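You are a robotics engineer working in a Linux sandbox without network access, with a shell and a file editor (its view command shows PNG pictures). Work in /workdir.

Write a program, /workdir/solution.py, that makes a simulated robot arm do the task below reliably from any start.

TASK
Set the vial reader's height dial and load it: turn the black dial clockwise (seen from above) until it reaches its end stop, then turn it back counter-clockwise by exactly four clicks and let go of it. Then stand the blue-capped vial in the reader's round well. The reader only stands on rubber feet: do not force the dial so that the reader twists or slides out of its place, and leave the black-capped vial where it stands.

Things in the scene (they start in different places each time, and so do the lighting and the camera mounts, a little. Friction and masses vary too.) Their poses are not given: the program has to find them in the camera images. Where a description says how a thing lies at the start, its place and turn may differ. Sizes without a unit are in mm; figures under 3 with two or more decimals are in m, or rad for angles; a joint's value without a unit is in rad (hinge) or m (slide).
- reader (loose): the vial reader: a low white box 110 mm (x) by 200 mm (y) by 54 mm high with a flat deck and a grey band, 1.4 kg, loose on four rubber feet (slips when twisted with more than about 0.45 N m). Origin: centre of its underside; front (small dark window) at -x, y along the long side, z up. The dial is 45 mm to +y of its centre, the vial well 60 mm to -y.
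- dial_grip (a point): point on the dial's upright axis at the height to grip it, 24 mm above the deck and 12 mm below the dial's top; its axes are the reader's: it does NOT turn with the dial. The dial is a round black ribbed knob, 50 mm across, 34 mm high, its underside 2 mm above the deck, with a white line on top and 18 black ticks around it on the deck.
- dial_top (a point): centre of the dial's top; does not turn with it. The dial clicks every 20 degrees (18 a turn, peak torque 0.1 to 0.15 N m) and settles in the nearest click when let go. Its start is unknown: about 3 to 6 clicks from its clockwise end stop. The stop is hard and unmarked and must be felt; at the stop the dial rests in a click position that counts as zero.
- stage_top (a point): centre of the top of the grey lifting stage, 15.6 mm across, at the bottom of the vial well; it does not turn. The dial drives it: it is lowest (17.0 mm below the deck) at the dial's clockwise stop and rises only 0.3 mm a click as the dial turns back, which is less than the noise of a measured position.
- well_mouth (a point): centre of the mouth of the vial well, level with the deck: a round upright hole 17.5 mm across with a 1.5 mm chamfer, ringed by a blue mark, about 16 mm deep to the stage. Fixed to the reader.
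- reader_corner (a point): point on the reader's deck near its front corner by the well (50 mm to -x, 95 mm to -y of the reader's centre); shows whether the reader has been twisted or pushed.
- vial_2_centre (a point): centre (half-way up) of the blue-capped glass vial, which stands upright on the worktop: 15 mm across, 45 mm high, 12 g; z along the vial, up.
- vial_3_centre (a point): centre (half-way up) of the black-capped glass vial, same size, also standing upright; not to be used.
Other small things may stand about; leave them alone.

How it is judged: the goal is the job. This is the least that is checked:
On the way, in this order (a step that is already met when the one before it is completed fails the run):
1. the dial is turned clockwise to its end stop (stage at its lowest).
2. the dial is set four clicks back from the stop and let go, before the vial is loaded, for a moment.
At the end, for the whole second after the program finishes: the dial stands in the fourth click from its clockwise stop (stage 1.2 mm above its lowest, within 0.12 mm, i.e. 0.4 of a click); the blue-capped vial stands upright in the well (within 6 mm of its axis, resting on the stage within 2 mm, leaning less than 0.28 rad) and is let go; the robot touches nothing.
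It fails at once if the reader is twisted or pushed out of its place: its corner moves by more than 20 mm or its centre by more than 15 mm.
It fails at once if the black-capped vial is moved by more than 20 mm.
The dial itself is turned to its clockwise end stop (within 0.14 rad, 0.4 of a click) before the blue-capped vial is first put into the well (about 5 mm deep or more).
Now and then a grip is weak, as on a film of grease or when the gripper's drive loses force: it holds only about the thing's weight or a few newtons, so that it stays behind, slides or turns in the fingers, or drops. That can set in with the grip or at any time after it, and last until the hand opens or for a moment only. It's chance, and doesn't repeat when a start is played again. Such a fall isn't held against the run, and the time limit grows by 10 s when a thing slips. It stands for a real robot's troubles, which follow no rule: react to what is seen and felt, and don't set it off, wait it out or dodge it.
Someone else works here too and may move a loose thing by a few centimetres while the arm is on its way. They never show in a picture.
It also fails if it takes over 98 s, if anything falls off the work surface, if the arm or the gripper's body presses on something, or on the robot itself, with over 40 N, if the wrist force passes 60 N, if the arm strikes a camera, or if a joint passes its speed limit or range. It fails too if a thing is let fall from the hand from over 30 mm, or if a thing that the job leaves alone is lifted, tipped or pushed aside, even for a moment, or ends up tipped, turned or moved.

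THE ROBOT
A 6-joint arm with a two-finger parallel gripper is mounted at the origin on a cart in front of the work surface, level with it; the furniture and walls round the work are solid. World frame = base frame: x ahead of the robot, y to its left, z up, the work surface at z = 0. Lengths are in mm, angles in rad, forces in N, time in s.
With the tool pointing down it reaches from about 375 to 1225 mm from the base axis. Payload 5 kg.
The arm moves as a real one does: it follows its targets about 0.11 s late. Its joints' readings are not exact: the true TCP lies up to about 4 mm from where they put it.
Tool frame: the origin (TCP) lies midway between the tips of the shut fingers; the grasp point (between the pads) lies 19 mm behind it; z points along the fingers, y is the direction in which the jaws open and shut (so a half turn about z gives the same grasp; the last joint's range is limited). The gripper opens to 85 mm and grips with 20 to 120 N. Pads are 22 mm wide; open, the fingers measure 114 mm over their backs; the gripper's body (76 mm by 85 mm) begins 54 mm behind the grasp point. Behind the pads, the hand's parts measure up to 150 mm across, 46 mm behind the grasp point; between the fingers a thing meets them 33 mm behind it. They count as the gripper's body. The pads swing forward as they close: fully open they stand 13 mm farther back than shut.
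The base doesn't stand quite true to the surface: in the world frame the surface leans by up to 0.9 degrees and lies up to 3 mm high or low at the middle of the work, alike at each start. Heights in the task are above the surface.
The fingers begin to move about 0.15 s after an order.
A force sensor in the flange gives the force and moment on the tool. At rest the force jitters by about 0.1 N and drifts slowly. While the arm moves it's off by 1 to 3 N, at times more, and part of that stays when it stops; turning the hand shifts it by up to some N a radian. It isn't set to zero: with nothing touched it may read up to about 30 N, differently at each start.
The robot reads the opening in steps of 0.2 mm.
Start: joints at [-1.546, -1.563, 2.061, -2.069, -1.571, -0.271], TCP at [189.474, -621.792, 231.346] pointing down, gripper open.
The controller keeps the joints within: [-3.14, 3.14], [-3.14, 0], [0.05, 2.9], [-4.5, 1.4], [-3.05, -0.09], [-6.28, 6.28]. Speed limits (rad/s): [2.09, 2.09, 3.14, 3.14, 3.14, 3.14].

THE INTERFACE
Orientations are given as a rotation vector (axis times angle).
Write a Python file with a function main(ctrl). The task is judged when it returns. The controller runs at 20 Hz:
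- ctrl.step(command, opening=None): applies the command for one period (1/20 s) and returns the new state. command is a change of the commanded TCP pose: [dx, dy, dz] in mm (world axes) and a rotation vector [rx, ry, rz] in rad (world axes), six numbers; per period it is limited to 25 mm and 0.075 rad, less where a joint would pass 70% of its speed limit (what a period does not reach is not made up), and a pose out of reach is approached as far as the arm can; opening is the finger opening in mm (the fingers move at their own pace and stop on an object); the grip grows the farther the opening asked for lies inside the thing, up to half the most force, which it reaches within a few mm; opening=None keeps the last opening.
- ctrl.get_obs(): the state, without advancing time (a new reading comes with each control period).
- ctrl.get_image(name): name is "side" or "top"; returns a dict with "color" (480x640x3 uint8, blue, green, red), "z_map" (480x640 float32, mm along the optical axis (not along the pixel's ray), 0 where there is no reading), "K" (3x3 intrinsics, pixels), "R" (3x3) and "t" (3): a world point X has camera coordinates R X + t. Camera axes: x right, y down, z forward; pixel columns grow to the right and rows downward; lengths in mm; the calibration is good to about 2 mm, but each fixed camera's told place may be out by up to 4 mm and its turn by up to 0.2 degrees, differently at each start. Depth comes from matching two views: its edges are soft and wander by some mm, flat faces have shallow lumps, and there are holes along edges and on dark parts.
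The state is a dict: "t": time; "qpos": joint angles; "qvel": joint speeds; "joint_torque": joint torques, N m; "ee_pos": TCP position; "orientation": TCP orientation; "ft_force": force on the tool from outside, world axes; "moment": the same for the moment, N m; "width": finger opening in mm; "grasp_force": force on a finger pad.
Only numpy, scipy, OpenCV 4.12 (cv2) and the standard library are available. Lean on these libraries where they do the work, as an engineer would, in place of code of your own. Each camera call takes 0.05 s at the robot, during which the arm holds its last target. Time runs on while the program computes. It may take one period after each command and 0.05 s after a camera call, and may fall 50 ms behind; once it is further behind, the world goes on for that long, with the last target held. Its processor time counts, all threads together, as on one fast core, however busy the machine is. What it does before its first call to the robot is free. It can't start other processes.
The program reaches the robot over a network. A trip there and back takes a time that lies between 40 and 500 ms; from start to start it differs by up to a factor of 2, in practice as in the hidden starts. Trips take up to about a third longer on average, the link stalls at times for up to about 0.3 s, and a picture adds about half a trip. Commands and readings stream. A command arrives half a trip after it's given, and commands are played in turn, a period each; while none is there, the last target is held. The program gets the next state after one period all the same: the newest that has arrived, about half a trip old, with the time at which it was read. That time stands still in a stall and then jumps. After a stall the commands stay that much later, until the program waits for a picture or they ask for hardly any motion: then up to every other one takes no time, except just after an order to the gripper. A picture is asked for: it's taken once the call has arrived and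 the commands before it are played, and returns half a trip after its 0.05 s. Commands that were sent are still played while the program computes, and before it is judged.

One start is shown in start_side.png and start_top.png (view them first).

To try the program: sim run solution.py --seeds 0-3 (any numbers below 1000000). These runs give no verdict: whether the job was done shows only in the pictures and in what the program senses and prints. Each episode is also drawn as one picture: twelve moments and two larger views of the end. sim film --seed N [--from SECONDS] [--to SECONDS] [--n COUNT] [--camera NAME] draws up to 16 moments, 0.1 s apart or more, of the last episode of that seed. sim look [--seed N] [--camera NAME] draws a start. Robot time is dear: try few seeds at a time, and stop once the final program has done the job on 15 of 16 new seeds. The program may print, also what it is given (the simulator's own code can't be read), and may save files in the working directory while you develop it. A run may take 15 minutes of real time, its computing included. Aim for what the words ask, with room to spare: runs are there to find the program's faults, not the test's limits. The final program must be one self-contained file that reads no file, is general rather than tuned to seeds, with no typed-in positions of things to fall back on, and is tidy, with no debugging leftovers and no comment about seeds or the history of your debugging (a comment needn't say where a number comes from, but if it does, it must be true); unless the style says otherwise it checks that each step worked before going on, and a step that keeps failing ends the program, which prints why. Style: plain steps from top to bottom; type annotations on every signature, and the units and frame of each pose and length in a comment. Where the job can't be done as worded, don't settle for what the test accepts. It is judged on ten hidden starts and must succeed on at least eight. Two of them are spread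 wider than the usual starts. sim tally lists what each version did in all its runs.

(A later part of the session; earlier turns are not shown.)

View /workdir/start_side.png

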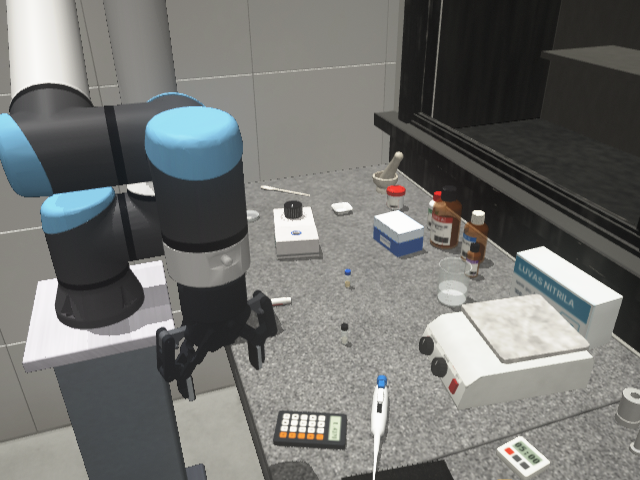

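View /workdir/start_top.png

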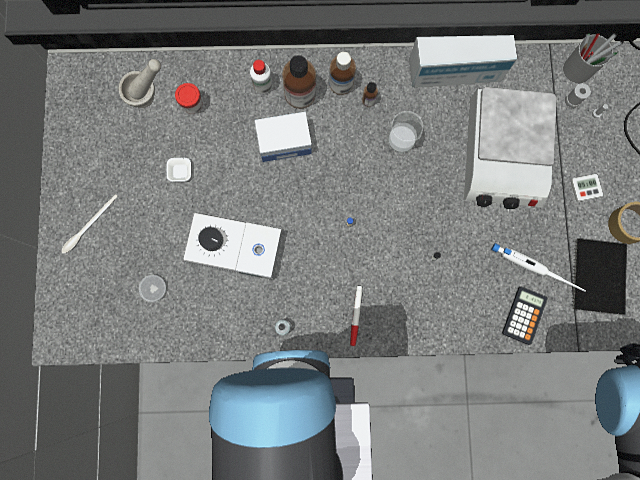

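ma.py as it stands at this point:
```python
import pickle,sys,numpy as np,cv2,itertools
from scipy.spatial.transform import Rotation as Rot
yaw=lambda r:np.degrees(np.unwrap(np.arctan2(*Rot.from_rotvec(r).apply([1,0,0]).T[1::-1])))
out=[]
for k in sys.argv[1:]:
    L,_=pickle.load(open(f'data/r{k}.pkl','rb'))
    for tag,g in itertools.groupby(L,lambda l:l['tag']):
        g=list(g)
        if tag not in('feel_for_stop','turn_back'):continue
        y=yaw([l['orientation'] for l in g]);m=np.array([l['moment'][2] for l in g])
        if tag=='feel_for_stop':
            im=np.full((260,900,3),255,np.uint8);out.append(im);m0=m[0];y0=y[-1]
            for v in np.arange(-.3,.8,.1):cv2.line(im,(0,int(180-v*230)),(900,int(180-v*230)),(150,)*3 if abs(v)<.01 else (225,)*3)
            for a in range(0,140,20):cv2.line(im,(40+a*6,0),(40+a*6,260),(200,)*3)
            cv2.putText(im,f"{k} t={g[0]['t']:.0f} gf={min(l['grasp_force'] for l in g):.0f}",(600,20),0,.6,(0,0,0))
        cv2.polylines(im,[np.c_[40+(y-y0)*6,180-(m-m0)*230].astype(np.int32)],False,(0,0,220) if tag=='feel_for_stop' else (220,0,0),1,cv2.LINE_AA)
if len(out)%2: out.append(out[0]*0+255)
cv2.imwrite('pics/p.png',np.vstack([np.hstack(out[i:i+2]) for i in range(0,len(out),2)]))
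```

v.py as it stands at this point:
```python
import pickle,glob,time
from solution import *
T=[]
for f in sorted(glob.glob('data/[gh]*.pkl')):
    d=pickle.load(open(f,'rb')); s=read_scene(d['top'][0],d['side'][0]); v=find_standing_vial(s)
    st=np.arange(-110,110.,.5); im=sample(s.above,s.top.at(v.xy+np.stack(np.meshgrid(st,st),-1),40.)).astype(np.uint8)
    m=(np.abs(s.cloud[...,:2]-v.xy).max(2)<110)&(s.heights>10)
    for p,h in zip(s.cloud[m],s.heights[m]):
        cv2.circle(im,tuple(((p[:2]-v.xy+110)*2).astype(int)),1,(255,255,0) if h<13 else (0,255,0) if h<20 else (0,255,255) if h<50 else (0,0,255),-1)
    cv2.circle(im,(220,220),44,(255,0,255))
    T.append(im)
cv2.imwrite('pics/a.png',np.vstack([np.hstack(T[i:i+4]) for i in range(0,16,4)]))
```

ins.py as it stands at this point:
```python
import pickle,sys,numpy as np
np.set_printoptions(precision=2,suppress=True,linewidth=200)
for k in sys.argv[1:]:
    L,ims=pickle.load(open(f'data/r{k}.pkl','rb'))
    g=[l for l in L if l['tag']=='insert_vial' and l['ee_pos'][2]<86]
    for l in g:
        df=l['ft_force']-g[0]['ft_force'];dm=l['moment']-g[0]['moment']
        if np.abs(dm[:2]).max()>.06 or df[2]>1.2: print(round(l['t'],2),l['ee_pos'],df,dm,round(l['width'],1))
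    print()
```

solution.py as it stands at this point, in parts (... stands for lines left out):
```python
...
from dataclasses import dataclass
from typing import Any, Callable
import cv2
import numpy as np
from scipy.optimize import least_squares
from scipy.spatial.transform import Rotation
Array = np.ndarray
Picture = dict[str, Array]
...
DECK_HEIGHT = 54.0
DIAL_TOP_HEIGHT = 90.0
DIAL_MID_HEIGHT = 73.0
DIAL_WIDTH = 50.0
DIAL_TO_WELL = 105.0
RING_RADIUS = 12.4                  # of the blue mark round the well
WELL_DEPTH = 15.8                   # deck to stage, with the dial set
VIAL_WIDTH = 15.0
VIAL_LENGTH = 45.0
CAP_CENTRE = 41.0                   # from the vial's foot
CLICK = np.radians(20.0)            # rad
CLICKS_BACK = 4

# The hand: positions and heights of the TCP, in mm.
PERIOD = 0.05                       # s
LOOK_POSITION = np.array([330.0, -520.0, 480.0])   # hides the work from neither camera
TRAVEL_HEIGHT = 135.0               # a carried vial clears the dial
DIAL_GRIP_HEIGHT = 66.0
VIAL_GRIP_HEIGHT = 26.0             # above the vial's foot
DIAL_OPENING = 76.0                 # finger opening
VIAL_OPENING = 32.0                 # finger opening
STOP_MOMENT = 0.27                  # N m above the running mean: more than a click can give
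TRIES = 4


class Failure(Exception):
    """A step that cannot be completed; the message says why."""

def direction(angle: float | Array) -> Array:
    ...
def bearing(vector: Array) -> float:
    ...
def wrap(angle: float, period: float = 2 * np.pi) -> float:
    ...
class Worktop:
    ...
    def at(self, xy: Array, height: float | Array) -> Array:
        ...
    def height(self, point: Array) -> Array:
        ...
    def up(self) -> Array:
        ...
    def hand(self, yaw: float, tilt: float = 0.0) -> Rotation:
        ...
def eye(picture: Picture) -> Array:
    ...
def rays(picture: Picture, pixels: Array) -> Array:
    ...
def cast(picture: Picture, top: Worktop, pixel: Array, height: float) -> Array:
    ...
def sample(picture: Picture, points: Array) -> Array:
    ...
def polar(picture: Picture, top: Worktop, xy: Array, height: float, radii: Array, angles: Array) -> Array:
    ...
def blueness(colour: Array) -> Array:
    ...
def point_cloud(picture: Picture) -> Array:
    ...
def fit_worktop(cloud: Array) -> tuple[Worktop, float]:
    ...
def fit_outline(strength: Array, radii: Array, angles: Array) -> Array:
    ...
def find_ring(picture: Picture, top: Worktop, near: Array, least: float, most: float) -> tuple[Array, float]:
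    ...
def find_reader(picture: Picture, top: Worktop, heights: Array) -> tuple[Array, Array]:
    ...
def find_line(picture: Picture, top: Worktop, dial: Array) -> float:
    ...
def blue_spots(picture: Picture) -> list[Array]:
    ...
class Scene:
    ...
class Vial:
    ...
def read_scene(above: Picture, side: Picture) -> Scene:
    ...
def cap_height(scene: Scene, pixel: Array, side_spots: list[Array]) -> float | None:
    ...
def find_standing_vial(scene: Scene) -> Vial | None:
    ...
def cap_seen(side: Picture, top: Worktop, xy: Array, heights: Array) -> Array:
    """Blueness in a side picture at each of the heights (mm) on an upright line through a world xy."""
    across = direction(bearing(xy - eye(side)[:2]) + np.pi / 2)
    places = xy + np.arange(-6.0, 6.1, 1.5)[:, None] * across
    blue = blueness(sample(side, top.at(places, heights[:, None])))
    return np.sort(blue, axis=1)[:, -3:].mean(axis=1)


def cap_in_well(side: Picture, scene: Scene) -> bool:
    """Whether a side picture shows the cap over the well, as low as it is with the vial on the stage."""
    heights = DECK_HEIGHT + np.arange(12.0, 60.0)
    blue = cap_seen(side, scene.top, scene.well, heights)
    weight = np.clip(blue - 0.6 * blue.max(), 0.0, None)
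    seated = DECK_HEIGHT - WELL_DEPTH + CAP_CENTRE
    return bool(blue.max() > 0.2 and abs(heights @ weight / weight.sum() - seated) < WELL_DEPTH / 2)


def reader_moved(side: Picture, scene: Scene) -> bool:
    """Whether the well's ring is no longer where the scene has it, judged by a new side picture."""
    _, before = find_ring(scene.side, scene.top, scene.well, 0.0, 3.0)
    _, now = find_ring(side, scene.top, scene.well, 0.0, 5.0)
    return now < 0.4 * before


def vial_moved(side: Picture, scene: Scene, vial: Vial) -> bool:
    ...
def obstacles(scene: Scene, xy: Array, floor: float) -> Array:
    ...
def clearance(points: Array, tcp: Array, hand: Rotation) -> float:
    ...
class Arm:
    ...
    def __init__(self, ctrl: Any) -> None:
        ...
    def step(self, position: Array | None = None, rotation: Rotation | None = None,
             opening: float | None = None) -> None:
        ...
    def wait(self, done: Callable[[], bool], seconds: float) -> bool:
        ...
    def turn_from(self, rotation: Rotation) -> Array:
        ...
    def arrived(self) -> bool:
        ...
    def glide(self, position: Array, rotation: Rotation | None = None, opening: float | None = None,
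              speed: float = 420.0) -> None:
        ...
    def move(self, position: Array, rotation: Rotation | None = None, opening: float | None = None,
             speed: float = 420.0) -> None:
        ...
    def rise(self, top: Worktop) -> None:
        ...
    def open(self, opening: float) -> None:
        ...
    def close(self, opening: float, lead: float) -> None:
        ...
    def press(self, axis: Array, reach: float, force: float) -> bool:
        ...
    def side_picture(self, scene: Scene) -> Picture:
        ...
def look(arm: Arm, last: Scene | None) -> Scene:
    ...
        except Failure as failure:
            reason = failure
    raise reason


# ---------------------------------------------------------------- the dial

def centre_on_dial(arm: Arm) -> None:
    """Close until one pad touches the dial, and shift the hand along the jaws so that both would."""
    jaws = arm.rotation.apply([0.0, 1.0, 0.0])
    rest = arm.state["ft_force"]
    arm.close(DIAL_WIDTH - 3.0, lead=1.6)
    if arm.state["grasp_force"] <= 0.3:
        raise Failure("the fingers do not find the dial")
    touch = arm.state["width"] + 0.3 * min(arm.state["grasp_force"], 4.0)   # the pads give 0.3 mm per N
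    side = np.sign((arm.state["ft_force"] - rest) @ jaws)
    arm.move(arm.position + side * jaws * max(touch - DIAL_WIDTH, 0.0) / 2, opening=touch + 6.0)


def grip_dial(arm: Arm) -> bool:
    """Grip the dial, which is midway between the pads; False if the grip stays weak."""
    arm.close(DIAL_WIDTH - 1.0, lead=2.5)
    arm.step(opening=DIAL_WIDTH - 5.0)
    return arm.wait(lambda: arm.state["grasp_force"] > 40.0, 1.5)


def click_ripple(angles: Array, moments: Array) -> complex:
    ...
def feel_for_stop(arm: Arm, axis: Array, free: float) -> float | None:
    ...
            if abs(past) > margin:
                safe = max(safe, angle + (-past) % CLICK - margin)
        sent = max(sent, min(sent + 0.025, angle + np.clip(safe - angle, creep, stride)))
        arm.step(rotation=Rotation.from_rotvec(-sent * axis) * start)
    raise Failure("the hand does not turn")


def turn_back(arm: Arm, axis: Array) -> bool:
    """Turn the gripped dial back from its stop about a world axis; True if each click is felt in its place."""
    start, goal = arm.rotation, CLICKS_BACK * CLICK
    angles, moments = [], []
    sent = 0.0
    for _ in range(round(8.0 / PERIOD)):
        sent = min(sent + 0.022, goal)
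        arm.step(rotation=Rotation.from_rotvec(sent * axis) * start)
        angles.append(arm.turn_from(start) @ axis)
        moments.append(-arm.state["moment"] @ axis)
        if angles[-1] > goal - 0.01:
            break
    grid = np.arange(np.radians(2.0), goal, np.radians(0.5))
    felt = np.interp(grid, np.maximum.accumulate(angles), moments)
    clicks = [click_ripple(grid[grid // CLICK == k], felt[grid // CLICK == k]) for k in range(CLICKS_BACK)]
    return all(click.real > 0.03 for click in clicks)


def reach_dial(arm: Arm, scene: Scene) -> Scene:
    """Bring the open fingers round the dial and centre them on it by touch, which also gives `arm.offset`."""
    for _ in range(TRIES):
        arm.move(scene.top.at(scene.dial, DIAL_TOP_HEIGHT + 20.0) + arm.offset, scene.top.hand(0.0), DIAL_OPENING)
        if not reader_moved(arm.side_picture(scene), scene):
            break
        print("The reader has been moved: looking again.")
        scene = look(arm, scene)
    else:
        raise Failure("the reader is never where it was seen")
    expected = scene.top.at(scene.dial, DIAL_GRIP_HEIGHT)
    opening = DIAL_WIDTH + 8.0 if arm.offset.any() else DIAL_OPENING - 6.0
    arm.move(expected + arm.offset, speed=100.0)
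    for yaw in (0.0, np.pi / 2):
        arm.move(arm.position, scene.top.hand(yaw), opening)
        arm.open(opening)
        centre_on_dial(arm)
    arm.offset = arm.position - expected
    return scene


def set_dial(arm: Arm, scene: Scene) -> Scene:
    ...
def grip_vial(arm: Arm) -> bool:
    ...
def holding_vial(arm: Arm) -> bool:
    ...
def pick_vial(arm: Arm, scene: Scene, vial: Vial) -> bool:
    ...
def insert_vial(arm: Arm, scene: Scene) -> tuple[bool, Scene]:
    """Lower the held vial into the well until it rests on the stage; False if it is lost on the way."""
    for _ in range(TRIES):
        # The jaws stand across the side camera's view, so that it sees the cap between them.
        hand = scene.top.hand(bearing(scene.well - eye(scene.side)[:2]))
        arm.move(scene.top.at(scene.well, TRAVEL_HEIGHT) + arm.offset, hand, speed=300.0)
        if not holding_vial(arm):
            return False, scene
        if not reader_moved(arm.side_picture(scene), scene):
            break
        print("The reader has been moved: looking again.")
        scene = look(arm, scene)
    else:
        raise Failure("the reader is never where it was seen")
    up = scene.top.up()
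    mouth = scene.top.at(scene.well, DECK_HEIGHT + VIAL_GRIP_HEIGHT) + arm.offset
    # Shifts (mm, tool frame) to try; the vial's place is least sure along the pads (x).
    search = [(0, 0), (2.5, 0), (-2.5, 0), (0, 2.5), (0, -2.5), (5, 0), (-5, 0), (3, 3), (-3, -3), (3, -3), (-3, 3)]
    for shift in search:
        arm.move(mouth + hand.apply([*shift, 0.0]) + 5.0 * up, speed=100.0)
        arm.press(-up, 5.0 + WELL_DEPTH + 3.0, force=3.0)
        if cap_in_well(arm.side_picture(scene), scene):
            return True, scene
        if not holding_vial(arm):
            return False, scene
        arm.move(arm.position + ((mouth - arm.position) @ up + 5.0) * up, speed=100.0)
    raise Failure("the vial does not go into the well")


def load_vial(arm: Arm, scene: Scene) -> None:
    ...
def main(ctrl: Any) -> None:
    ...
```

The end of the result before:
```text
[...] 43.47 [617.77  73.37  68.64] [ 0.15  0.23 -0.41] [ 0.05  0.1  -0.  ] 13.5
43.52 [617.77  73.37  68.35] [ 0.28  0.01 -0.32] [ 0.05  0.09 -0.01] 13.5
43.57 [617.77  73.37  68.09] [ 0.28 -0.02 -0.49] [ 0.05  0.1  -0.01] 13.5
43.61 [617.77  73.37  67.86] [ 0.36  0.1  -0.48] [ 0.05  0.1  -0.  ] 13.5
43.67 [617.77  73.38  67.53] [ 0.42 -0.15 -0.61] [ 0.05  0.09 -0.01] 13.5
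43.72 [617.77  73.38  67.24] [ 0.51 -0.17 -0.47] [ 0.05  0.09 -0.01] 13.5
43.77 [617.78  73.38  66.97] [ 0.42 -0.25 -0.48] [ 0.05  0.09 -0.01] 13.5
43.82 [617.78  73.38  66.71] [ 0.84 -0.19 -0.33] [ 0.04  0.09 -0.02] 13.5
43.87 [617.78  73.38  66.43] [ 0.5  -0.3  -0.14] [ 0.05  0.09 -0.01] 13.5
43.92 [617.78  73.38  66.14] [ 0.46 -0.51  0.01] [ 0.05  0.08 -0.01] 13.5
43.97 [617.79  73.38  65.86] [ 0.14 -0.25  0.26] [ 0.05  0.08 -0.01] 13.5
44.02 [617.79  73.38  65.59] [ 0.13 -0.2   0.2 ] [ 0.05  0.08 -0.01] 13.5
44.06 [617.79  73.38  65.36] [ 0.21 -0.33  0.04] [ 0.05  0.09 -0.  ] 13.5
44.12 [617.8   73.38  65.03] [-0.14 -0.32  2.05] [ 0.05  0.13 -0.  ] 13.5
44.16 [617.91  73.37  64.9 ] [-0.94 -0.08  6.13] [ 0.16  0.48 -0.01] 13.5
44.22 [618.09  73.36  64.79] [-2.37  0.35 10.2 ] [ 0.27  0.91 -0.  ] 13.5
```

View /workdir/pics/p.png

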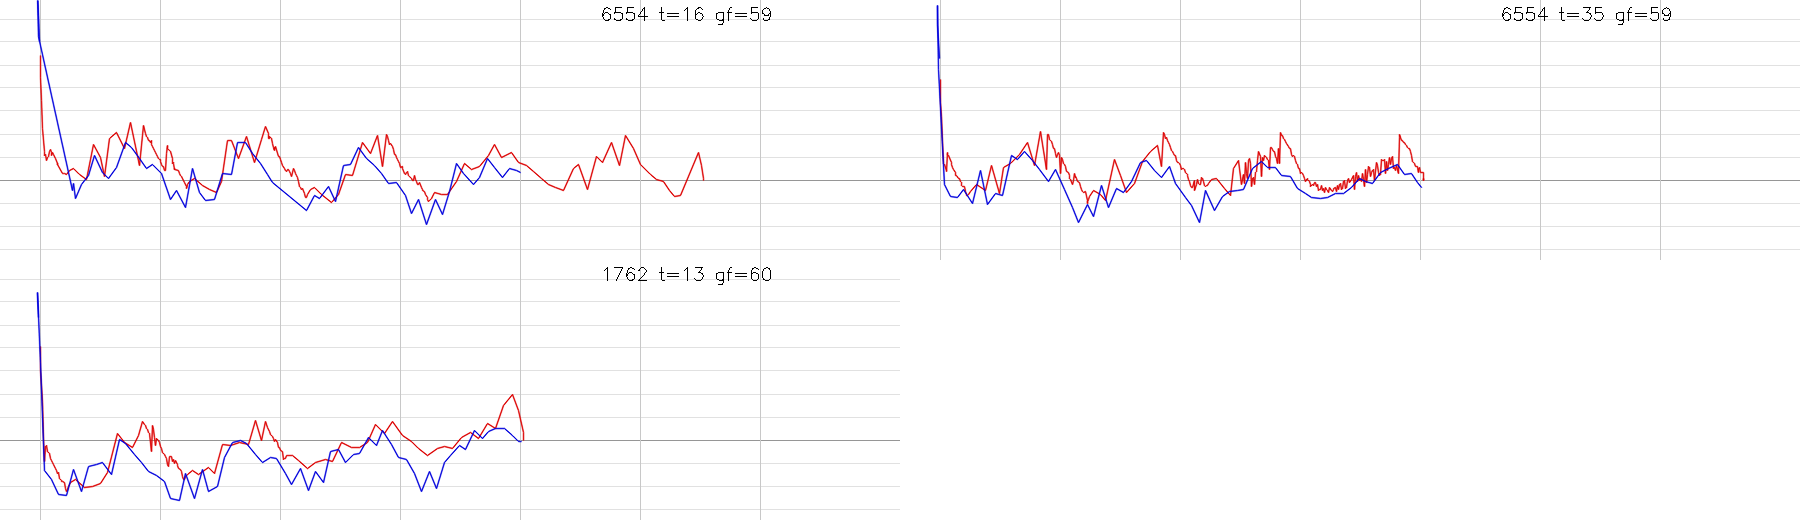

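```bash
cd /workdir; python3 - <<'E'
s=open('solution.py').read()
def rep(a,b):
    global s
    assert s.count(a)==1,a
    s=s.replace(a,b)
def between(a,b,new):
    global s
    s=s[:s.index(a)]+new+s[s.index(b):]
rep("STOP_MOMENT = 0.27 ","STOP_MOMENT = 0.3  ")
rep("DIAL_OPENING = 76.0","DIAL_OPENING = 80.0")
rep('''    arm.move(arm.position + side * jaws * max(touch - DIAL_WIDTH, 0.0) / 2, opening=touch + 6.0)
''','''    arm.step(opening=touch + 4.0)
    arm.move(arm.position + side * jaws * max(touch - DIAL_WIDTH, 0.0) / 2)
    arm.open(DIAL_WIDTH + 5.0)
''')
rep('''    opening = DIAL_WIDTH + 8.0 if arm.offset.any() else DIAL_OPENING - 6.0''','''    opening = DIAL_WIDTH + (10.0 if arm.offset.any() else 23.0)''')
rep('''    arm.step(opening=DIAL_WIDTH - 5.0)
''','''    for opening in np.linspace(DIAL_WIDTH - 1.0, DIAL_WIDTH - 5.0, 6):
        arm.step(opening=opening)
''')
between("def turn_back(","def reach_dial(",'''def turn_back(arm: Arm, axis: Array) -> bool:
    """Turn the gripped dial back from its stop about a world axis; True if each click is felt in its place."""
    start, goal = arm.rotation, CLICKS_BACK * CLICK
    readings = {}                   # time: angle, resisting moment; a stalled link repeats a reading
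    sent = angle = 0.0
    for _ in range(round(25.0 / PERIOD)):
        sent = max(sent, min(sent + 0.018, angle + np.radians(6.0), goal))
        arm.step(rotation=Rotation.from_rotvec(sent * axis) * start)
        angle = arm.turn_from(start) @ axis
        if angle > np.radians(1.5):
            readings[arm.state["t"]] = angle, -arm.state["moment"] @ axis
        if angle > goal - 0.01:
            angles, moments = np.array(list(readings.values())).T
            clicks = [angles // CLICK == number for number in range(CLICKS_BACK)]
            return all(click_ripple(angles[click], moments[click]).real > 0.03 for click in clicks)
    raise Failure("the hand does not turn")


''')
between("def cap_in_well(","def reader_moved(",'''def foot_over_well(side: Picture, scene: Scene, expected: float) -> float | None:
    """Height (mm) of the foot of a vial upright over the well, from a side picture; None if none is seen.

    Only heights near the `expected` one are searched.
    """
    heights = expected + np.arange(-12.0, 32.0) if expected < DECK_HEIGHT else expected + np.arange(-28.0, 12.0)
    blue = cap_seen(side, scene.top, scene.well, heights + CAP_CENTRE)
    weight = np.clip(blue - 0.6 * blue.max(), 0.0, None)
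    return float(heights @ weight / weight.sum()) if blue.max() > 0.2 else None


def vial_in_well(side: Picture, scene: Scene) -> bool:
    """Whether a side picture shows the cap over the well, as low as it is with the vial on the stage."""
    foot = foot_over_well(side, scene, DECK_HEIGHT - WELL_DEPTH)
    return foot is not None and foot < DECK_HEIGHT - WELL_DEPTH / 2


''')
s=s.replace("cap_in_well","vial_in_well")
rep('''        if not reader_moved(arm.side_picture(scene), scene):
            break
        print("The reader has been moved: looking again.")
        scene = look(arm, scene)
    else:
        raise Failure("the reader is never where it was seen")
    up = scene.top.up()
    mouth = scene.top.at(scene.well, DECK_HEIGHT + VIAL_GRIP_HEIGHT) + arm.offset
''','''        side = arm.side_picture(scene)
        if not reader_moved(side, scene):
            break
        print("The reader has been moved: looking again.")
        scene = look(arm, scene)
    else:
        raise Failure("the reader is never where it was seen")
    up = scene.top.up()
    foot = foot_over_well(side, scene, TRAVEL_HEIGHT - VIAL_GRIP_HEIGHT)
    hang = VIAL_GRIP_HEIGHT if foot is None else max(VIAL_GRIP_HEIGHT, TRAVEL_HEIGHT - foot)   # TCP to foot
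    mouth = scene.top.at(scene.well, DECK_HEIGHT + hang) + arm.offset
''')
rep("arm.press(-up, 5.0 + WELL_DEPTH + 3.0, force=3.0)","arm.press(-up, 5.0 + WELL_DEPTH + 3.0 + hang - VIAL_GRIP_HEIGHT, force=7.0)")
open('solution.py','w').write(s)
w=open('wrap.txt').read()
w=w.replace("'stand_vial_up']","'stand_vial_up','foot_over_well']").replace("    if isinstance(r,tuple)","    if isinstance(r,float): return round(r,1)\n    if isinstance(r,tuple)")
open('wrap.txt','w').write(w)
E
cat solution.py wrap.txt > t.py; sim run t.py --seeds 2-7
```

```text
seed 2: ran (61.33 s, 0.33 s of it while the program computed)
  peaks (forces smoothed over 0.04 s; joint_speed as a share of its limit): {'wrist_N': 19.46, 'joint_speed': 0.44}; upsets: ['vial_2 was moved 19 mm at 36.9 s']
  printed:
    1.3 look: dial [626.  141.6] well [627.1  36.6] yaw -89.4 line 7.2
    16.1 reach_dial: [-1.3 -3.  -0. ]
    27.0 feel_for_stop: 98.2
    31.5 turn_back: (True, [(0.09-0.03j), (0.1-0.01j), (0.07-0.01j), (0.06-0.02j)])
    35.0 look: dial [625.8 141.7] well [627.1  36.6] yaw -89.3 line -8.9
    35.0 find_standing_vial: Vial(xy=array([ 625.27340663, -260.18967113]), floor=0.0, heading=None)
    The vial has been moved: looking again.
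    37.8 pick_vial: False
    40.5 look: dial [625.8 141.7] well [627.   36.6] yaw -89.3 line -9.2
    40.5 find_standing_vial: Vial(xy=array([ 641.98558265, -269.2727425 ]), floor=0.0, heading=None)
    51.2 pick_vial: True
    52.8 foot_over_well: 106.6
    58.4 foot_over_well: 35.7
    58.4 insert_vial: (True, 'depth', 16.4)
    59.8 foot_over_well: 35.7
    Done: the dial is set and the vial stands in the well.
    log 492
seed 3: ran (51.35 s, 0.12 s of it while the program computed)
  peaks (forces smoothed over 0.04 s; joint_speed as a share of its limit): {'wrist_N': 21.84, 'joint_speed': 0.43}; upsets: ['vial_2 was moved 25 mm at 2.9 s']
  printed:
    1.3 look: dial [524.9  79.2] well [552.8 -22.1] yaw -74.6 line -20.4
    16.6 reach_dial: [1.6 1.  0. ]
    23.3 feel_for_stop: 68.7
    27.4 turn_back: (True, [(0.08-0.03j), (0.08-0.01j), (0.06-0.03j), (0.05-0.01j)])
    30.7 look: dial [525.   79.2] well [552.8 -22.1] yaw -74.6 line -11.3
    30.7 find_standing_vial: Vial(xy=array([ 447.67465401, -237.21339951]), floor=0.0, heading=None)
    41.2 pick_vial: True
    42.6 foot_over_well: 105.0
    48.4 foot_over_well: 35.1
    48.4 insert_vial: (True, 'depth', 15.0)
    49.8 foot_over_well: 35.1
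    Done: the dial is set and the vial stands in the well.
    log 5878
seed 4: ran (50.88 s, 0.12 s of it while the program computed)
  peaks (forces smoothed over 0.04 s; joint_speed as a share of its limit): {'wrist_N': 14.9, 'joint_speed': 0.46}
  printed:
    1.3 look: dial [582.5 154.4] well [589.8  50. ] yaw -86.0 line 7.8
    14.0 reach_dial: [ 6.8 -1.7  0. ]
    22.9 feel_for_stop: 98.4
    26.9 turn_back: (True, [(0.07-0.03j), (0.09-0.01j), (0.07-0.02j), (0.09+0j)])
    30.4 look: dial [582.5 154.2] well [589.8  49.9] yaw -86.0 line -9.0
    30.4 find_standing_vial: Vial(xy=array([ 497.70579065, -197.9279223 ]), floor=0.0, heading=None)
    41.1 pick_vial: True
    42.6 foot_over_well: 106.0
    48.0 foot_over_well: 35.3
    48.0 insert_vial: (True, 'depth', 15.7)
    49.4 foot_over_well: 35.4
    Done: the dial is set and the vial stands in the well.
    log 14785
seed 5: ran (72.11 s, 0.08 s of it while the program computed)
  peaks (forces smoothed over 0.04 s; joint_speed as a share of its limit): {'wrist_N': 17.94, 'joint_speed': 0.44}
  printed:
    1.3 look: dial [501.  111.3] well [502.8   6.6] yaw -89.0 line -24.3
    14.9 reach_dial: [ 2.9 -1.8  0. ]
    21.9 feel_for_stop: 66.7
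    26.0 turn_back: (False, [(0.12+0.01j), (0.11-0.03j), (0.05-0j), (0.03-0.02j)])
    The dial slipped in the fingers: gripping it again.
    43.4 feel_for_stop: 80.5
    47.5 turn_back: (True, [(0.12-0.03j), (0.09+0j), (0.1-0.01j), (0.04-0.02j)])
    50.8 look: dial [500.9 111.3] well [502.8   6.6] yaw -89.0 line -10.4
    50.8 find_standing_vial: Vial(xy=array([ 592.6714878 , -317.30838614]), floor=0.0, heading=None)
    62.0 pick_vial: True
    63.7 foot_over_well: 107.6
    69.1 foot_over_well: 36.6
    69.1 insert_vial: (True, 'depth', 16.3)
    70.6 foot_over_well: 36.7
    Done: the dial is set and the vial stands in the well.
    log 2711
seed 6: ran (61.15 s, 0.18 s of it while the program computed)
  peaks (forces smoothed over 0.04 s; joint_speed as a share of its limit): {'wrist_N': 21.65, 'joint_speed': 0.45}
  printed:
    1.4 look: dial [562.2   7.3] well [565. -98.] yaw -88.5 line 29.1
    18.1 reach_dial: [ 0.7 -1.5  0. ]
    32.8 feel_for_stop: 120.7
    36.9 turn_back: (True, [(0.1-0.02j), (0.11-0.01j), (0.12-0.03j), (0.13-0.02j)])
    40.1 look: dial [562.2   7.3] well [565.  -97.9] yaw -88.5 line -10.4
    40.1 find_standing_vial: Vial(xy=array([ 406.89162036, -350.09627804]), floor=0.0, heading=None)
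    50.6 pick_vial: True
    52.2 foot_over_well: 106.3
    58.1 foot_over_well: 35.4
    58.1 insert_vial: (True, 'depth', 15.6)
    59.6 foot_over_well: 35.7
    Done: the dial is set and the vial stands in the well.
    log 6327
seed 7: ran (56.15 s, 0.17 s of it while the program computed)
  peaks (forces smoothed over 0.04 s; joint_speed as a share of its limit): {'wrist_N': 15.97, 'joint_speed': 0.43}
  printed:
    1.5 look: dial [559.9 155.9] well [570.6  51.4] yaw -84.2 line -8.8
    18.6 reach_dial: [ 1.  -2.7  0. ]
    28.1 feel_for_stop: 81.1
    32.2 turn_back: (True, [(0.12-0.04j), (0.13-0.02j), (0.09-0.02j), (0.08-0.01j)])
    35.6 look: dial [559.8 155.9] well [570.6  51.4] yaw -84.1 line -9.2
    35.6 find_standing_vial: Vial(xy=array([ 540.3938973 , -445.67536011]), floor=0.0, heading=None)
    41.4 pick_vial: True
    43.8 foot_over_well: 105.4
    46.8 foot_over_well: 49.6
    53.1 foot_over_well: 35.8
    53.1 insert_vial: (True, 'depth', 16.4)
    54.6 foot_over_well: 35.8
    Done: the dial is set and the vial stands in the well.
    log 3483
seed 2 drawn, picture: /workdir/pics/film_25_2.png
seed 3 drawn, picture: /workdir/pics/film_25_3.png
seed 4 drawn, picture: /workdir/pics/film_25_4.png
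seed 5 drawn, picture: /workdir/pics/film_25_5.png
seed 6 drawn, picture: /workdir/pics/film_25_6.png
seed 7 drawn, picture: /workdir/pics/film_25_7.png
6 run
```

```bash
cd /workdir; python3 ma.py 492 5878 14785 2711 6327 3483; cp pics/p.png pics/a.png; python3 pl.py data/r2711.pkl 13 28
```

View /workdir/pics/a.png

View /workdir/pics/p.png

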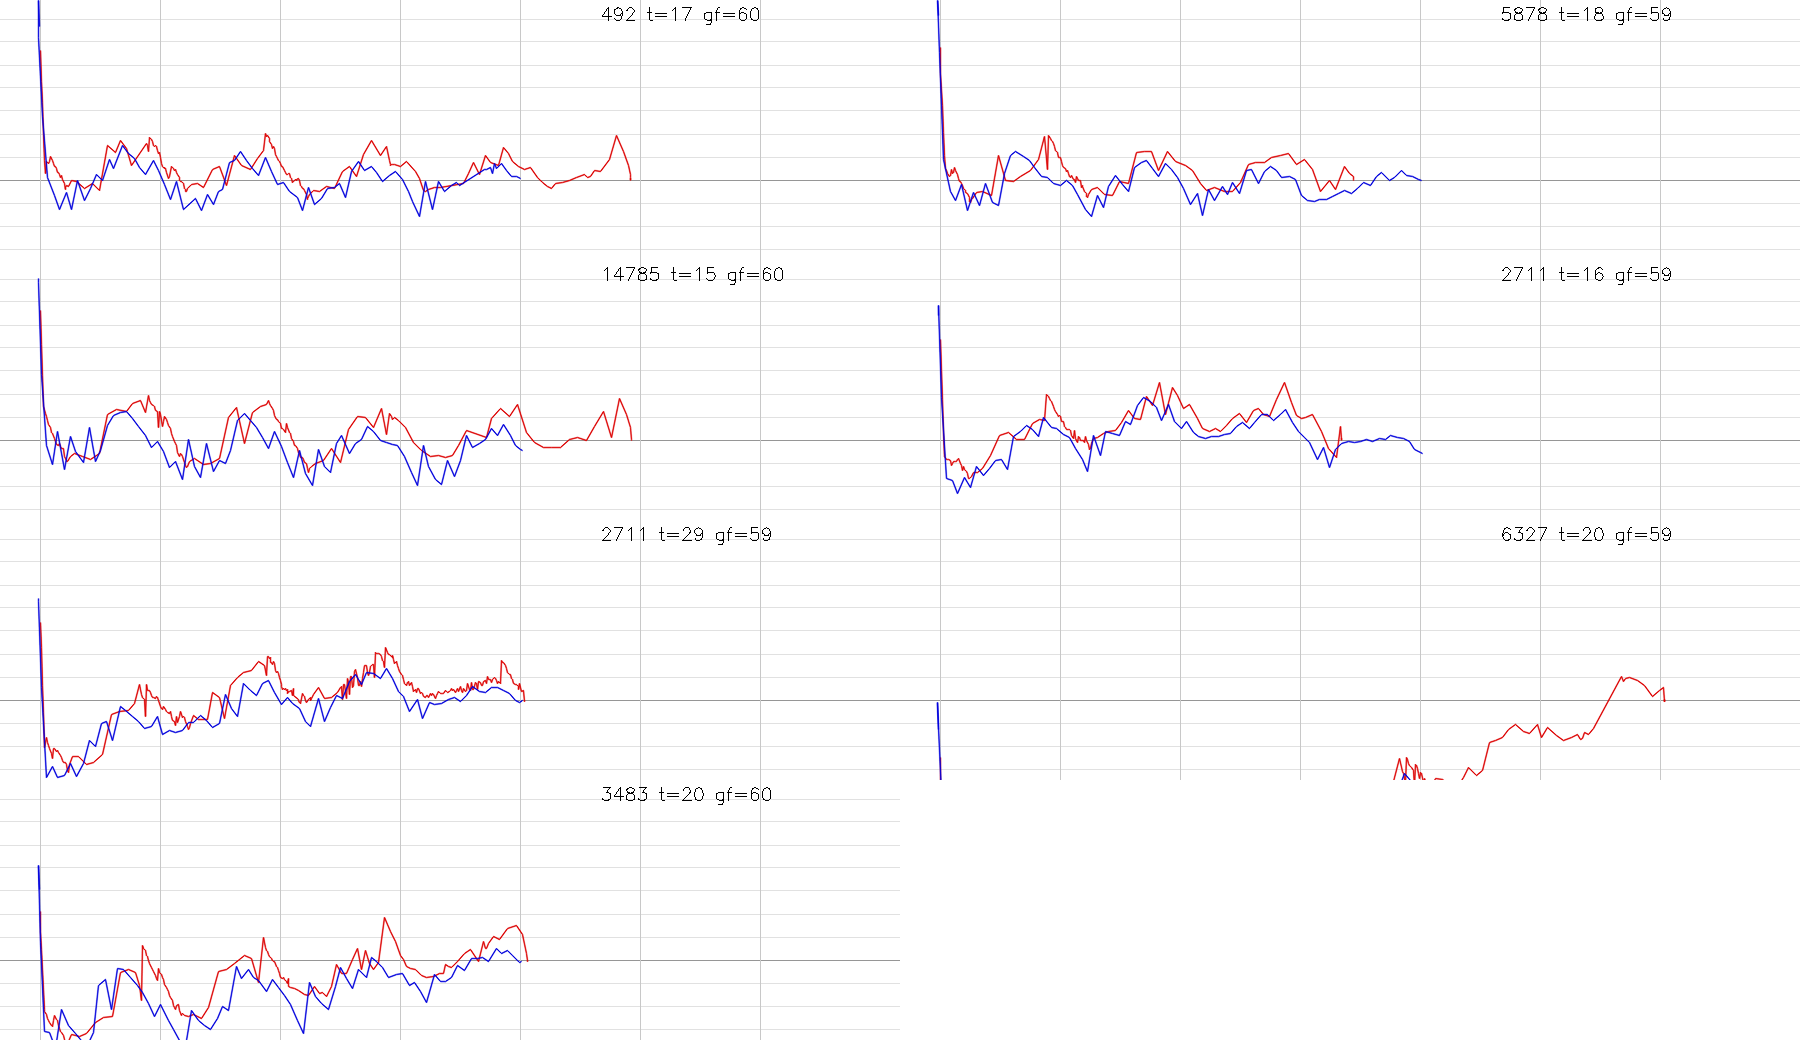

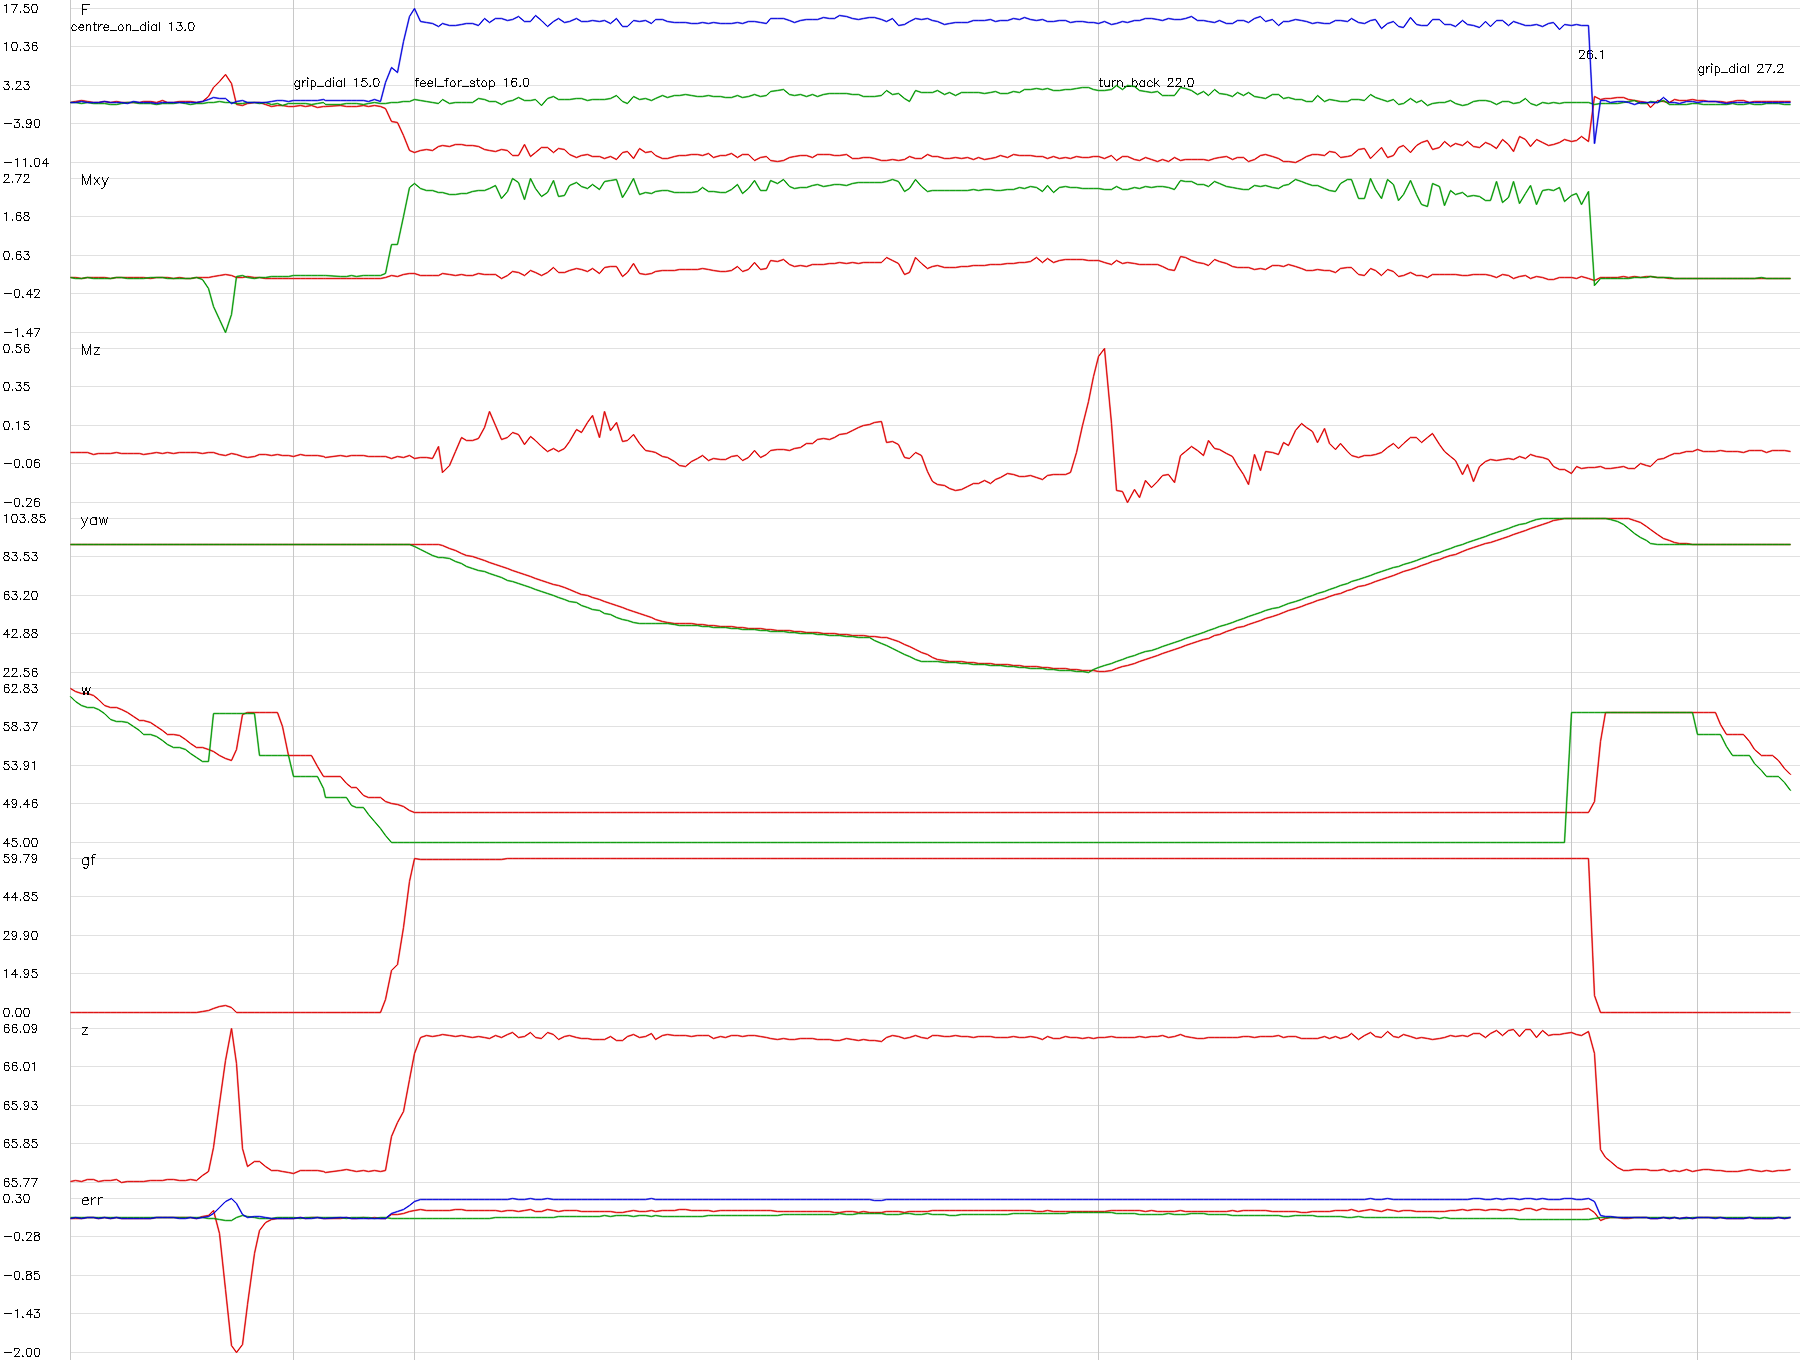

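```bash
cd /workdir; cat > v.py <<'E'
import pickle,sys,numpy as np,cv2,itertools
from scipy.spatial.transform import Rotation as Rot
yaw=lambda r:np.degrees(np.arctan2(*Rot.from_rotvec(r).apply([1,0,0]).T[1::-1]))
out=[]
for k in "492 5878 14785 2711 6327 3483 1762 6554".split():
    L,_=pickle.load(open(f'data/r{k}.pkl','rb'))
    t0=[l['t'] for l in L if l['tag']=='centre_on_dial'][0];t1=[l['t'] for l in L if l['tag']=='turn_back'][-1]+.8
    g=[l for l in L if t0<=l['t']<=t1]
    y=yaw([l['orientation'] for l in g]);m=np.array([l['moment'] for l in g]);m=m-m[0]
    im=np.full((400,900,3),255,np.uint8);out.append(im)
    for v in np.arange(-1,1,.1):cv2.line(im,(0,int(200-v*200)),(900,int(200-v*200)),(150,)*3 if abs(v)<.01 else (225,)*3)
    for a,b,l in zip(y,m,g):
        cv2.circle(im,(int(220+a*6),int(200-b[2]*200)),2,(0,0,220) if l['tag']=='feel_for_stop' else (220,0,0) if l['tag']=='turn_back' else (0,160,0),-1)
        if l['grasp_force']>30: cv2.circle(im,(int(220+a*6),int(200-b[0]*60)),1,(200,0,200),-1);cv2.circle(im,(int(220+a*6),int(200-b[1]*60)),1,(0,0,0),-1)
    cv2.putText(im,k,(20,20),0,.6,(0,0,0))
cv2.imwrite('pics/p.png',np.vstack([np.hstack(out[i:i+2]) for i in range(0,len(out),2)]))
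E
python3 v.py
```

View /workdir/pics/p.png

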